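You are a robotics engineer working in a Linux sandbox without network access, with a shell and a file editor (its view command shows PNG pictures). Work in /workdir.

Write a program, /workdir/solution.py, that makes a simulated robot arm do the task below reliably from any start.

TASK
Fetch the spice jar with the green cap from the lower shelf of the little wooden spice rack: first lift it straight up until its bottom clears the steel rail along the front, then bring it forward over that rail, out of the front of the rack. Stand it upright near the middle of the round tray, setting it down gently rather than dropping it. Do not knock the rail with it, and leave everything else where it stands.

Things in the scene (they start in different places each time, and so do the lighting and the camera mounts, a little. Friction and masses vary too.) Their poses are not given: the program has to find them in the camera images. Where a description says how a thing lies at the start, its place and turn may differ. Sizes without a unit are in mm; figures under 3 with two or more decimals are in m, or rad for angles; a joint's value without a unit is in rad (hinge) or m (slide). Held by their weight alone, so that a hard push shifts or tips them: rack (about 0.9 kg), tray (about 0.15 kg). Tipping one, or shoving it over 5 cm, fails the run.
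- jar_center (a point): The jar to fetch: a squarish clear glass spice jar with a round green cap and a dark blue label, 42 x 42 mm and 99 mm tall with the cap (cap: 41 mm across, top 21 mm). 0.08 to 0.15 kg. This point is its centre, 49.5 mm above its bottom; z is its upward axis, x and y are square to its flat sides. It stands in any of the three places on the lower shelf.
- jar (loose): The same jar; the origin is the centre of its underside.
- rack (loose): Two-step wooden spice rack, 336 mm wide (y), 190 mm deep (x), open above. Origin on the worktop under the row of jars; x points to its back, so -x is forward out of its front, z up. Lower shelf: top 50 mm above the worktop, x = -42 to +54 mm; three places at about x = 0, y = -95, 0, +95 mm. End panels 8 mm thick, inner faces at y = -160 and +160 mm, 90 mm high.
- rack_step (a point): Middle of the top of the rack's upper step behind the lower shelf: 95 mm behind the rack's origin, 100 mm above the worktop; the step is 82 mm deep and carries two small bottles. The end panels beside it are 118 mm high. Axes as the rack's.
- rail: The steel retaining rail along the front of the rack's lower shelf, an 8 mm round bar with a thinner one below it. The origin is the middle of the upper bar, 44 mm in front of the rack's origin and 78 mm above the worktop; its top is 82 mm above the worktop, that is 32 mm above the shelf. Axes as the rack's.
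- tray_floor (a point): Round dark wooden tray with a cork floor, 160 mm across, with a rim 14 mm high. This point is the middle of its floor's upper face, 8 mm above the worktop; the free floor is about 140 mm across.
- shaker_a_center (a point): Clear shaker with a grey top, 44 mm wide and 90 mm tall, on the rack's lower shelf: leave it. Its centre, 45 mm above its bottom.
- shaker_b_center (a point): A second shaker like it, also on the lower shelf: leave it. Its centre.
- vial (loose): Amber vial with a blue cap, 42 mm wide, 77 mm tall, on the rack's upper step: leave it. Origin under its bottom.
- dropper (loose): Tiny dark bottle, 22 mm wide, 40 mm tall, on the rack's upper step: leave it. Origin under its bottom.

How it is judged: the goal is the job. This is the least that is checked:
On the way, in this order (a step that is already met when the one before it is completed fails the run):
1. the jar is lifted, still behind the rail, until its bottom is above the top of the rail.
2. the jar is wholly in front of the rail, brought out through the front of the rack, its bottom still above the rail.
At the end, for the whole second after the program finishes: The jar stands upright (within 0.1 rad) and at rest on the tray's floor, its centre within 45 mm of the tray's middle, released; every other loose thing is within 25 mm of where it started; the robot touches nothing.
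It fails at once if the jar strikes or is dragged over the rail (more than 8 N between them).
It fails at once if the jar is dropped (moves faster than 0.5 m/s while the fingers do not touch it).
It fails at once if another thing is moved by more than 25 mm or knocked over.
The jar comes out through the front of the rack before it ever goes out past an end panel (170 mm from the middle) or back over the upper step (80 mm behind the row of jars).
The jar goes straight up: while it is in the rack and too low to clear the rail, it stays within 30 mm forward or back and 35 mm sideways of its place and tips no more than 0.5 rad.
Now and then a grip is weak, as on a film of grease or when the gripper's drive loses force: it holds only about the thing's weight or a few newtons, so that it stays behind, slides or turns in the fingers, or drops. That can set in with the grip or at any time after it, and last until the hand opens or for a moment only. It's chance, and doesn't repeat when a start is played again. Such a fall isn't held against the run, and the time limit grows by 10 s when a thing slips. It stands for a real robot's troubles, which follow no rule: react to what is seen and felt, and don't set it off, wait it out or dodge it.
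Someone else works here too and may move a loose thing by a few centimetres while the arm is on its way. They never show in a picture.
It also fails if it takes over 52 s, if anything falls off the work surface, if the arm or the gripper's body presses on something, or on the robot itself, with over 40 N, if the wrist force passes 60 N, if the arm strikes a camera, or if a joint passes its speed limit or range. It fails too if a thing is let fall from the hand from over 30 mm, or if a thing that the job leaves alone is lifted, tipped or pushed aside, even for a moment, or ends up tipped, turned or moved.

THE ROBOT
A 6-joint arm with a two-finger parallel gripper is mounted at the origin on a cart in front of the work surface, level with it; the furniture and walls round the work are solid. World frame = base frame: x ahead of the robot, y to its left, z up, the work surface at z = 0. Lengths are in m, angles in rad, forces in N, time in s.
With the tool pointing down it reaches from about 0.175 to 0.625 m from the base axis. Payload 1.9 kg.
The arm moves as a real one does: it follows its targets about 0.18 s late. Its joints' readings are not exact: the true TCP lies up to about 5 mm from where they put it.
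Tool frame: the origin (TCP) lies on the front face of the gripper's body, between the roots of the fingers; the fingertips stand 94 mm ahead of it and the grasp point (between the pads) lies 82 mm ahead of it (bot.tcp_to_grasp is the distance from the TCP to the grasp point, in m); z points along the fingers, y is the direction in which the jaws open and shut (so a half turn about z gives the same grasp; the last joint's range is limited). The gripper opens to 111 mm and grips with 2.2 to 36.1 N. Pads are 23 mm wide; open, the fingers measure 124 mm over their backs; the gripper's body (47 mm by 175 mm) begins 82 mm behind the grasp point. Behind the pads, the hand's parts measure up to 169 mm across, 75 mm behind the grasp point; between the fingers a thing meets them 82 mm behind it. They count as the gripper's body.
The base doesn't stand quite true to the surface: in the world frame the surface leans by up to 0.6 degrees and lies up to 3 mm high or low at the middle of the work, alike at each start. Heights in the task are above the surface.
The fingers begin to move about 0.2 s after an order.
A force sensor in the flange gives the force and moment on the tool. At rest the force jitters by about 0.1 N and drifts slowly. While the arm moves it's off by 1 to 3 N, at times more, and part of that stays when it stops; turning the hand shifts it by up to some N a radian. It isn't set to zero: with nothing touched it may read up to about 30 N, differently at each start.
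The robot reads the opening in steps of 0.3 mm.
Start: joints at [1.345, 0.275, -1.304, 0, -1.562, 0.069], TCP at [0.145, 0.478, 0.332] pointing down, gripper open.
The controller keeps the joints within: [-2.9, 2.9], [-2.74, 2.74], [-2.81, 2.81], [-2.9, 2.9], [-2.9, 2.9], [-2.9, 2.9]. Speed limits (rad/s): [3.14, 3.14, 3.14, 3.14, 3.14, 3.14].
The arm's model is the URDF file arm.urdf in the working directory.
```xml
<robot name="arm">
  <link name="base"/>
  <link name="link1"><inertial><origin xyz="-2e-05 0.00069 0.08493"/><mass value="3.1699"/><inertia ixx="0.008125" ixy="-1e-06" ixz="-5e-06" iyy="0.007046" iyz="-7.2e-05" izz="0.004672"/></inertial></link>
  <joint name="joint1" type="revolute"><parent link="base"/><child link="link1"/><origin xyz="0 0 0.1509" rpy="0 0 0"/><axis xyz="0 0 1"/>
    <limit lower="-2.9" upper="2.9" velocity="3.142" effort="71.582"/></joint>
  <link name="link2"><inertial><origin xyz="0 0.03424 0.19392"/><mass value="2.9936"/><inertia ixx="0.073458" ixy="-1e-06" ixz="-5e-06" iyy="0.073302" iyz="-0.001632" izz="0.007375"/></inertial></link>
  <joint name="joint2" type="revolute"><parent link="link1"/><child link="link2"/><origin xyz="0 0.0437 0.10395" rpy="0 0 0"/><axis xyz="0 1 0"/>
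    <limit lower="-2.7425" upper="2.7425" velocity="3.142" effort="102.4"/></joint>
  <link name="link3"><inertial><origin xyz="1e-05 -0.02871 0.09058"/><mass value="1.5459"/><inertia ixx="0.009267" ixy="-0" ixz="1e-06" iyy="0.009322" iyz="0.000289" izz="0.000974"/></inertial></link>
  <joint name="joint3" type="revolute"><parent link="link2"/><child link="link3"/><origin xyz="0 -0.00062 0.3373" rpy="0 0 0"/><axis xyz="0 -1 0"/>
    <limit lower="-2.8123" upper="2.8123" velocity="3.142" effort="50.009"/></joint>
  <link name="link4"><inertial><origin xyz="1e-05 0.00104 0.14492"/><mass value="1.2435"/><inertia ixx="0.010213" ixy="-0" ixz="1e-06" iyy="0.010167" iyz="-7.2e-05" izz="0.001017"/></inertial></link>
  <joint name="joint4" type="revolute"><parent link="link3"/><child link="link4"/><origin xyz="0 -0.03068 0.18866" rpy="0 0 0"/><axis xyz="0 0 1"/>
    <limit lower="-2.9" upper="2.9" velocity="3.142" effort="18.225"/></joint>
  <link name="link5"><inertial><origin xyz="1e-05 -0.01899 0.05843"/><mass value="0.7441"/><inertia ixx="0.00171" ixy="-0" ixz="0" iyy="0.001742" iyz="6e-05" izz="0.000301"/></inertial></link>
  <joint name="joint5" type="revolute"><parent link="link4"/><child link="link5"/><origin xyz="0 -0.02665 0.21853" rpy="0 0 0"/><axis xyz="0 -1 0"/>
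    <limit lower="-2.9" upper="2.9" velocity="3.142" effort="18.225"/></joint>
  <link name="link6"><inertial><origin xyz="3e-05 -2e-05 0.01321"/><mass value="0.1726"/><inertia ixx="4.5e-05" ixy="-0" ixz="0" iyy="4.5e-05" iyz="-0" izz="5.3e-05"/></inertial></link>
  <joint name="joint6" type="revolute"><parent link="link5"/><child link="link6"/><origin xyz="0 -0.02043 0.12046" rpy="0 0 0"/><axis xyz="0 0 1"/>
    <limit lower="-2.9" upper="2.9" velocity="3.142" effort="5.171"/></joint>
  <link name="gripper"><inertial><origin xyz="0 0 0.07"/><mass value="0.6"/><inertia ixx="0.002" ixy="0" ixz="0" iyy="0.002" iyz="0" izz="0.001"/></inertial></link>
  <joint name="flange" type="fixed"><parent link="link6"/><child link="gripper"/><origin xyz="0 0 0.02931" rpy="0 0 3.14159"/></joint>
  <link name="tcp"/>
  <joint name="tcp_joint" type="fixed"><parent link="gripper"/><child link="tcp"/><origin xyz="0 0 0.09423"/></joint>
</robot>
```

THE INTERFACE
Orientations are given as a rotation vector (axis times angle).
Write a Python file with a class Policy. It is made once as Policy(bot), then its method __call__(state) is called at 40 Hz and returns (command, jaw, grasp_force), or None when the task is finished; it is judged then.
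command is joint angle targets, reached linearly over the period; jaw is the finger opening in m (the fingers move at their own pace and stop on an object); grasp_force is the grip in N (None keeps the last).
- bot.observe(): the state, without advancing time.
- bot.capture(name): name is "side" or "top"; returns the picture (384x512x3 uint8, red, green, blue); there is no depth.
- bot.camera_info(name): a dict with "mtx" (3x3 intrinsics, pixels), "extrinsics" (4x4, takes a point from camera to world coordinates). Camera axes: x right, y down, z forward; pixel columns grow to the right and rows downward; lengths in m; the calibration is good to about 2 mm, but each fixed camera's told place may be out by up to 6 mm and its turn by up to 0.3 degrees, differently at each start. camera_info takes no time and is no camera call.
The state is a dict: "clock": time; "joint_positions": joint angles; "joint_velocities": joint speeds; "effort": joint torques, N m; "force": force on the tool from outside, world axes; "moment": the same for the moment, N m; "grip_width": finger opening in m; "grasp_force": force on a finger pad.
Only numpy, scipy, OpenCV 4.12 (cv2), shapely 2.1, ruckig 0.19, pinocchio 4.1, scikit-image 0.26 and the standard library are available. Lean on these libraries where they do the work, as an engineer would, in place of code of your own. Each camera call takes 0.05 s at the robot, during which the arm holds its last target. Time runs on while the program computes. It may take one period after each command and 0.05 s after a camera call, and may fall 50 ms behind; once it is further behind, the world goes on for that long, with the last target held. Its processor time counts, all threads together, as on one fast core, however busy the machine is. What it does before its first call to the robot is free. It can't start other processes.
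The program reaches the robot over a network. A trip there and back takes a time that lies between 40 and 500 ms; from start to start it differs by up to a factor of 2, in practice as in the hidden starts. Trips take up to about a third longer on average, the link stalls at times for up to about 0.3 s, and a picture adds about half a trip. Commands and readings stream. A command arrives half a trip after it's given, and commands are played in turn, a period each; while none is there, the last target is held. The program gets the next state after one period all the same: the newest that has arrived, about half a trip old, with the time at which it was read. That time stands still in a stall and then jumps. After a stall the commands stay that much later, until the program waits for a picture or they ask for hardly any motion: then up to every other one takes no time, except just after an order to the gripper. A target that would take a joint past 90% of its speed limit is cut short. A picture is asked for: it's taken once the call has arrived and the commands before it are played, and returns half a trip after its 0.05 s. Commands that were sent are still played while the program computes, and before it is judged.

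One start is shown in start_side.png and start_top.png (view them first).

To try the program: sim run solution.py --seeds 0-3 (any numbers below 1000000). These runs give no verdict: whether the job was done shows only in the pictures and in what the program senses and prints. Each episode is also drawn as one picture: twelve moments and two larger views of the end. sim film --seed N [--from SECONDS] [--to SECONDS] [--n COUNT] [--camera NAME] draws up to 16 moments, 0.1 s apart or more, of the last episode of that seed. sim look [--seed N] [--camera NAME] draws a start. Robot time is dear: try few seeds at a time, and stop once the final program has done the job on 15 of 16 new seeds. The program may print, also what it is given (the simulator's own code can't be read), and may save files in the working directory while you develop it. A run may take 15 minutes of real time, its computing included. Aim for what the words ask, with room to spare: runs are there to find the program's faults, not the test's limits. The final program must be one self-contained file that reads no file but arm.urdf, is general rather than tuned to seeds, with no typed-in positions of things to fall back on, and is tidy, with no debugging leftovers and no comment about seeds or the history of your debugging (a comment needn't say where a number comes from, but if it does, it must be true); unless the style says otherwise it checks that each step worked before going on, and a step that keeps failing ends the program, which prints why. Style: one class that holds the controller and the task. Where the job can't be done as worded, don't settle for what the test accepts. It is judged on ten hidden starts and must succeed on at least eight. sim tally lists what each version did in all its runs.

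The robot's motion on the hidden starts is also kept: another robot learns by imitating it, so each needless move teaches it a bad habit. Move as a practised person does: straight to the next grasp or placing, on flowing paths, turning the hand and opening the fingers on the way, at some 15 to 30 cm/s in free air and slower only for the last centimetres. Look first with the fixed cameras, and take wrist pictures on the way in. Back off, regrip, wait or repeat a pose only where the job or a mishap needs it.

View /workdir/start_side.png

View /workdir/start_top.png

```bash
cd /workdir; ls -la; cat arm.urdf; sim --help; sim run --help; sim look --help; sim film --help; nproc; python3 --version
```

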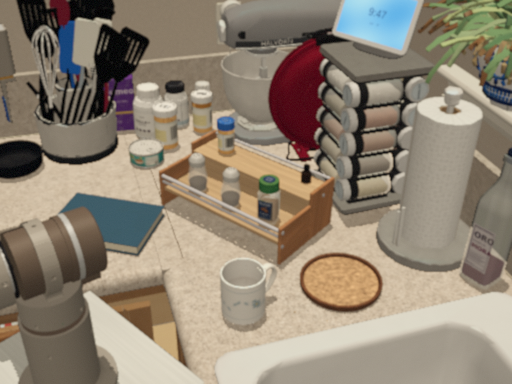

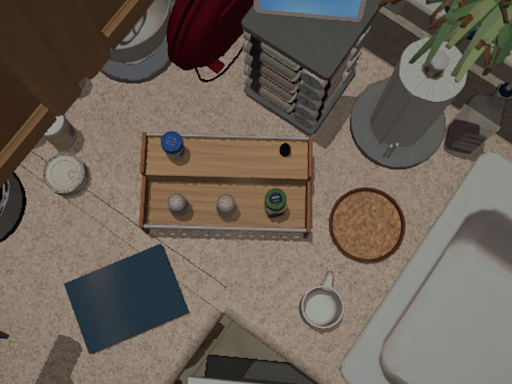

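```text
total 600
drwxr-xr-x  3 agent agent   4096 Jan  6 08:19 .
drwxr-xr-x 23 root  root    4096 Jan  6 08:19 ..
-rw-r--r--  1 agent agent   3038 Jan  1  1970 arm.urdf
drwxr-xr-x  2 agent agent   4096 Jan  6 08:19 pics
-rw-r--r--  1 agent agent 288263 Jan  1  1970 start_side.png
-rw-r--r--  1 agent agent 305562 Jan  1  1970 start_top.png
<robot name="arm">
  <link name="base"/>
  <link name="link1"><inertial><origin xyz="-2e-05 0.00069 0.08493"/><mass value="3.1699"/><inertia ixx="0.008125" ixy="-1e-06" ixz="-5e-06" iyy="0.007046" iyz="-7.2e-05" izz="0.004672"/></inertial></link>
  <joint name="joint1" type="revolute"><parent link="base"/><child link="link1"/><origin xyz="0 0 0.1509" rpy="0 0 0"/><axis xyz="0 0 1"/>
    <limit lower="-2.9" upper="2.9" velocity="3.142" effort="71.582"/></joint>
  <link name="link2"><inertial><origin xyz="0 0.03424 0.19392"/><mass value="2.9936"/><inertia ixx="0.073458" ixy="-1e-06" ixz="-5e-06" iyy="0.073302" iyz="-0.001632" izz="0.007375"/></inertial></link>
  <joint name="joint2" type="revolute"><parent link="link1"/><child link="link2"/><origin xyz="0 0.0437 0.10395" rpy="0 0 0"/><axis xyz="0 1 0"/>
    <limit lower="-2.7425" upper="2.7425" velocity="3.142" effort="102.4"/></joint>
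  <link name="link3"><inertial><origin xyz="1e-05 -0.02871 0.09058"/><mass value="1.5459"/><inertia ixx="0.009267" ixy="-0" ixz="1e-06" iyy="0.009322" iyz="0.000289" izz="0.000974"/></inertial></link>
  <joint name="joint3" type="revolute"><parent link="link2"/><child link="link3"/><origin xyz="0 -0.00062 0.3373" rpy="0 0 0"/><axis xyz="0 -1 0"/>
    <limit lower="-2.8123" upper="2.8123" velocity="3.142" effort="50.009"/></joint>
  <link name="link4"><inertial><origin xyz="1e-05 0.00104 0.14492"/><mass value="1.2435"/><inertia ixx="0.010213" ixy="-0" ixz="1e-06" iyy="0.010167" iyz="-7.2e-05" izz="0.001017"/></inertial></link>
  <joint name="joint4" type="revolute"><parent link="link3"/><child link="link4"/><origin xyz="0 -0.03068 0.18866" rpy="0 0 0"/><axis xyz="0 0 1"/>
    <limit lower="-2.9" upper="2.9" velocity="3.142" effort="18.225"/></joint>
  <link name="link5"><inertial><origin xyz="1e-05 -0.01899 0.05843"/><mass value="0.7441"/><inertia ixx="0.00171" ixy="-0" ixz="0" iyy="0.001742" iyz="6e-05" izz="0.000301"/></inertial></link>
  <joint name="joint5" type="revolute"><parent link="link4"/><child link="link5"/><origin xyz="0 -0.02665 0.21853" rpy="0 0 0"/><axis xyz="0 -1 0"/>
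    <limit lower="-2.9" upper="2.9" velocity="3.142" effort="18.225"/></joint>
  <link name="link6"><inertial><origin xyz="3e-05 -2e-05 0.01321"/><mass value="0.1726"/><inertia ixx="4.5e-05" ixy="-0" ixz="0" iyy="4.5e-05" iyz="-0" izz="5.3e-05"/></inertial></link>
  <joint name="joint6" type="revolute"><parent link="link5"/><child link="link6"/><origin xyz="0 -0.02043 0.12046" rpy="0 0 0"/><axis xyz="0 0 1"/>
    <limit lower="-2.9" upper="2.9" velocity="3.142" effort="5.171"/></joint>
  <link name="gripper"><inertial><origin xyz="0 0 0.07"/><mass value="0.6"/><inertia ixx="0.002" ixy="0" ixz="0" iyy="0.002" iyz="0" izz="0.001"/></inertial></link>
  <joint name="flange" type="fixed"><parent link="link6"/><child link="gripper"/><origin xyz="0 0 0.02931" rpy="0 0 3.14159"/></joint>
  <link name="tcp"/>
  <joint name="tcp_joint" type="fixed"><parent link="gripper"/><child link="tcp"/><origin xyz="0 0 0.09423"/></joint>
</robot>usage: sim [-h] {run,look,film,tally} ...

positional arguments:
  {run,look,film,tally}

options:
  -h, --help            show this help message and exit
usage: sim run [-h] [--seeds SEEDS] [--film] program

positional arguments:
  program

options:
  -h, --help     show this help message and exit
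  --seeds SEEDS
  --film
usage: sim look [-h] [--seed SEED] [--camera CAMERA]

options:
  -h, --help       show this help message and exit
  --seed SEED
  --camera CAMERA
usage: sim film [-h] [--seed SEED] [--from START] [--to STOP] [--n N]
                [--camera CAMERA]

options:
  -h, --help       show this help message and exit
  --seed SEED
  --from START
  --to STOP
  --n N
  --camera CAMERA
4
Python 3.13.15
```

```bash
cd /workdir; for s in 1 2 3; do sim look --seed $s; done; sim look --seed 1 --camera top; sim look --seed 1 --camera foo; ls -la pics; sim tally; python3 -c "import cv2, pinocchio, ruckig, scipy; print('ok')"; python3 -c "import matplotlib"
```

```text
picture: /workdir/pics/look_1.png
picture: /workdir/pics/look_2.png
picture: /workdir/pics/look_3.png
picture: /workdir/pics/look_4.png
total 1152
drwxr-xr-x 2 agent agent   4096 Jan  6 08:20 .
drwxr-xr-x 3 agent agent   4096 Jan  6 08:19 ..
-rw-r--r-- 1 agent agent 283755 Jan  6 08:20 look_1.png
-rw-r--r-- 1 agent agent 290433 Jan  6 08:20 look_2.png
-rw-r--r-- 1 agent agent 286998 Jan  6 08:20 look_3.png
-rw-r--r-- 1 agent agent 300212 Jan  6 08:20 look_4.png
no runs yet
ok
refused: cameras: side, top
Traceback (most recent call last):
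  File "<string>", line 1, in <module>
    import matplotlib
ModuleNotFoundError: No module named 'matplotlib'
```

```bash
cd /workdir; mkdir -p data; cat > cap.py <<'E'
import numpy as np, pickle, time, os
class Policy:
    def __init__(s, bot):
        s.bot=bot
        d={}
        st=bot.observe(); print(st); print([a for a in dir(bot) if not a.startswith('_')], bot.tcp_to_grasp)
        for n in ('top','side'):
            d[n]=bot.capture(n); d[n+'_info']=bot.camera_info(n); print(bot.observe()['clock'])
        d['top2']=bot.capture('top')
        print(d['top_info'],d['side_info'])
        k=len(os.listdir('data'))
        pickle.dump(d,open('data/c%d_%d.pkl'%(k,int(d['top'].sum())),'wb')); print('saved',k,int(d['top'].sum()))
    def __call__(s,state):
        return None
E
sim run cap.py --seeds 0-3; ls data pics
```

```bash
cd /workdir; python3 -c "
import cv2,numpy as np
im=[cv2.imread('pics/look_%d.png'%i) for i in (1,2,3,4)]
print([i.shape for i in im])
cv2.imwrite('/tmp/m.png',np.vstack([np.hstack(im[:2]),np.hstack(im[2:])]))"
```

View /tmp/m.png

```text
seed 0: ran (1.63 s)
  peaks (forces smoothed over 0.04 s; joint_speed as a share of its limit): {'wrist_N': 0.06, 'joint_speed': 0.0}
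  printed:
    {'clock': 0.0, 'joint_positions': array([ 1.34540811,  0.27510307, -1.3165928 ,  0.00211952, -1.56216593,
            0.06938169]), 'joint_velocities': array([ 0.00105944, -0.00069524, -0.00090681, -0.00030416, -0.00076548,
           -0.0002403 ]), 'effort': array([ 2.50431481e-02, -1.80825006e+01,  1.13530678e+01, -7.37600822e-01,
           -8.58424483e-02,  1.87627545e-03]), 'force': array([  3.8486094 ,   7.06677577, -11.81578202]), 'moment': array([ 0.18591628, -0.23030084, -0.07636176]), 'grasp_force': 0.0, 'grip_width': 0.110839}
    ['IKError', 'camera_info', 'capture', 'observe', 'tcp_to_grasp'] 0.082
    0.0917
    0.2083
    {'mtx': array([[666.19965937,   0.        , 255.16741114],
           [  0.        , 666.19965937, 191.12151423],
           [  0.        ,   0.        ,   1.        ]]), 'extrinsics': array([[-0.00452818, -0.97830633,  0.20711401,  0.24163064],
           [-0.99996313,  0.00594092,  0.0061996 ,  0.04965507],
           [-0.00729555, -0.20707831, -0.97829717,  1.37525876],
           [ 0.        ,  0.        ,  0.        ,  1.        ]])} {'mtx': array([[634.12736326,   0.        , 262.16527523],
           [  0.        , 634.12736326, 190.79364337],
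           [  0.        ,   0.        ,   1.        ]]), 'extrinsics': array([[ 0.64762407, -0.42578667,  0.63189301, -0.33497509],
           [-0.76158213, -0.33560085,  0.55440485, -0.69902796],
           [-0.02399436, -0.84028435, -0.5416147 ,  0.80009397],
           [ 0.        ,  0.        ,  0.        ,  1.        ]])}
    saved 3 63535165
seed 1: ran (1.67 s)
  peaks (forces smoothed over 0.04 s; joint_speed as a share of its limit): {'wrist_N': 0.06, 'joint_speed': 0.0}
  printed:
    {'clock': 0.0, 'joint_positions': array([ 1.3454161 ,  0.27511039, -1.31660394,  0.00211157, -1.56216367,
            0.06940282]), 'joint_velocities': array([ 1.90876047e-04, -8.29623094e-05, -7.21564150e-04,  1.66307860e-04,
            1.65145749e-03,  8.55624591e-04]), 'effort': array([ 2.61659292e-02, -1.80892901e+01,  1.13556304e+01, -7.36831908e-01,
           -8.01210056e-02,  4.62678210e-03]), 'force': array([ 0.9611197 , -6.97242836, -3.05321226]), 'moment': array([-0.07206647,  0.02819016, -0.07477785]), 'grasp_force': 0.0, 'grip_width': 0.110839}
    ['IKError', 'camera_info', 'capture', 'observe', 'tcp_to_grasp'] 0.082
    0.1
    0.2167
    {'mtx': array([[666.19965937,   0.        , 255.16741114],
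           [  0.        , 666.19965937, 191.12151423],
           [  0.        ,   0.        ,   1.        ]]), 'extrinsics': array([[-0.01900914, -0.98291197,  0.18309207,  0.24142324],
           [-0.99980658,  0.01961159,  0.00148014,  0.03900198],
           [-0.00504558, -0.18302852, -0.98309466,  1.37068584],
           [ 0.        ,  0.        ,  0.        ,  1.        ]])} {'mtx': array([[634.12736326,   0.        , 262.16527523],
           [  0.        , 634.12736326, 190.79364337],
           [  0.        ,   0.        ,   1.        ]]), 'extrinsics': array([[ 0.65334672, -0.43753261,  0.6178214 , -0.31747686],
           [-0.75696411, -0.36463797,  0.54225869, -0.69422897],
           [-0.01197472, -0.82195156, -0.5694315 ,  0.82340049],
           [ 0.        ,  0.        ,  0.        ,  1.        ]])}
    saved 0 62743003
seed 2: ran (1.68 s)
  peaks (forces smoothed over 0.04 s; joint_speed as a share of its limit): {'wrist_N': 0.06, 'joint_speed': 0.0}
  printed:
    {'clock': 0.0, 'joint_positions': array([ 1.34542685,  0.27511066, -1.3165988 ,  0.00211878, -1.56217237,
            0.06940923]), 'joint_velocities': array([ 3.42467241e-05, -8.67153917e-04,  1.14970947e-03,  6.71754598e-04,
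            1.04286121e-03, -1.16385570e-03]), 'effort': array([ 2.50617482e-02, -1.80938540e+01,  1.13528655e+01, -7.37704039e-01,
           -8.53726411e-02, -3.92436813e-03]), 'force': array([ -0.29070314,  -2.46333524, -10.20264827]), 'moment': array([ 0.07915848,  0.1433276 , -0.03574262]), 'grasp_force': 0.0, 'grip_width': 0.110839}
    ['IKError', 'camera_info', 'capture', 'observe', 'tcp_to_grasp'] 0.082
    0.1
    0.2333
    {'mtx': array([[666.19965937,   0.        , 255.16741114],
           [  0.        , 666.19965937, 191.12151423],
           [  0.        ,   0.        ,   1.        ]]), 'extrinsics': array([[-0.02885793, -0.97892496,  0.2021711 ,  0.227591  ],
           [-0.99943899,  0.0316968 ,  0.01081781,  0.03123877],
           [-0.016998  , -0.2017455 , -0.97929047,  1.39944168],
           [ 0.        ,  0.        ,  0.        ,  1.        ]])} {'mtx': array([[634.12736326,   0.        , 262.16527523],
           [  0.        , 634.12736326, 190.79364337],
           [  0.        ,   0.        ,   1.        ]]), 'extrinsics': array([[ 0.66472691, -0.41286208,  0.62264198, -0.31237998],
           [-0.74677718, -0.34321782,  0.56967129, -0.69924083],
           [-0.02149386, -0.84365066, -0.5364621 ,  0.81846428],
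           [ 0.        ,  0.        ,  0.        ,  1.        ]])}
    saved 2 63557950
seed 3: ran (1.68 s)
  peaks (forces smoothed over 0.04 s; joint_speed as a share of its limit): {'wrist_N': 0.06, 'joint_speed': 0.0}
  printed:
    {'clock': 0.0, 'joint_positions': array([ 1.3454191 ,  0.27510923, -1.31660678,  0.00211787, -1.56215292,
            0.06939861]), 'joint_velocities': array([-1.72599610e-04,  3.23183215e-04,  4.88445756e-04,  9.21777034e-04,
            3.36785351e-05, -8.68899610e-04]), 'effort': array([ 2.07282700e-02, -1.81015219e+01,  1.13516990e+01, -7.31895282e-01,
           -8.29293875e-02, -9.37265342e-04]), 'force': array([3.40714559, 0.14869306, 0.63537358]), 'moment': array([ 0.00025608, -0.04561113, -0.01855321]), 'grasp_force': 0.0, 'grip_width': 0.110839}
    ['IKError', 'camera_info', 'capture', 'observe', 'tcp_to_grasp'] 0.082
    0.1
    0.2333
    {'mtx': array([[666.19965937,   0.        , 255.16741114],
           [  0.        , 666.19965937, 191.12151423],
           [  0.        ,   0.        ,   1.        ]]), 'extrinsics': array([[-0.01225605, -0.98171204,  0.189977  ,  0.24285959],
           [-0.99983402,  0.01459306,  0.01090744,  0.03085454],
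           [-0.01348031, -0.18981179, -0.98172795,  1.39441039],
           [ 0.        ,  0.        ,  0.        ,  1.        ]])} {'mtx': array([[634.12736326,   0.        , 262.16527523],
           [  0.        , 634.12736326, 190.79364337],
           [  0.        ,   0.        ,   1.        ]]), 'extrinsics': array([[ 0.67623755, -0.38960949,  0.62522573, -0.33541524],
           [-0.73630286, -0.38474056,  0.55662627, -0.70166977],
           [ 0.02368282, -0.83676708, -0.5470466 ,  0.81505725],
           [ 0.        ,  0.        ,  0.        ,  1.        ]])}
    saved 1 61672068
4 run
data:
c0_62743003.pkl
c1_61672068.pkl
c2_63557950.pkl
c3_63535165.pkl

pics:
look_1.png
look_2.png
look_3.png
look_4.png
```

```text
[(384, 512, 3), (384, 512, 3), (384, 512, 3), (384, 512, 3)]
```

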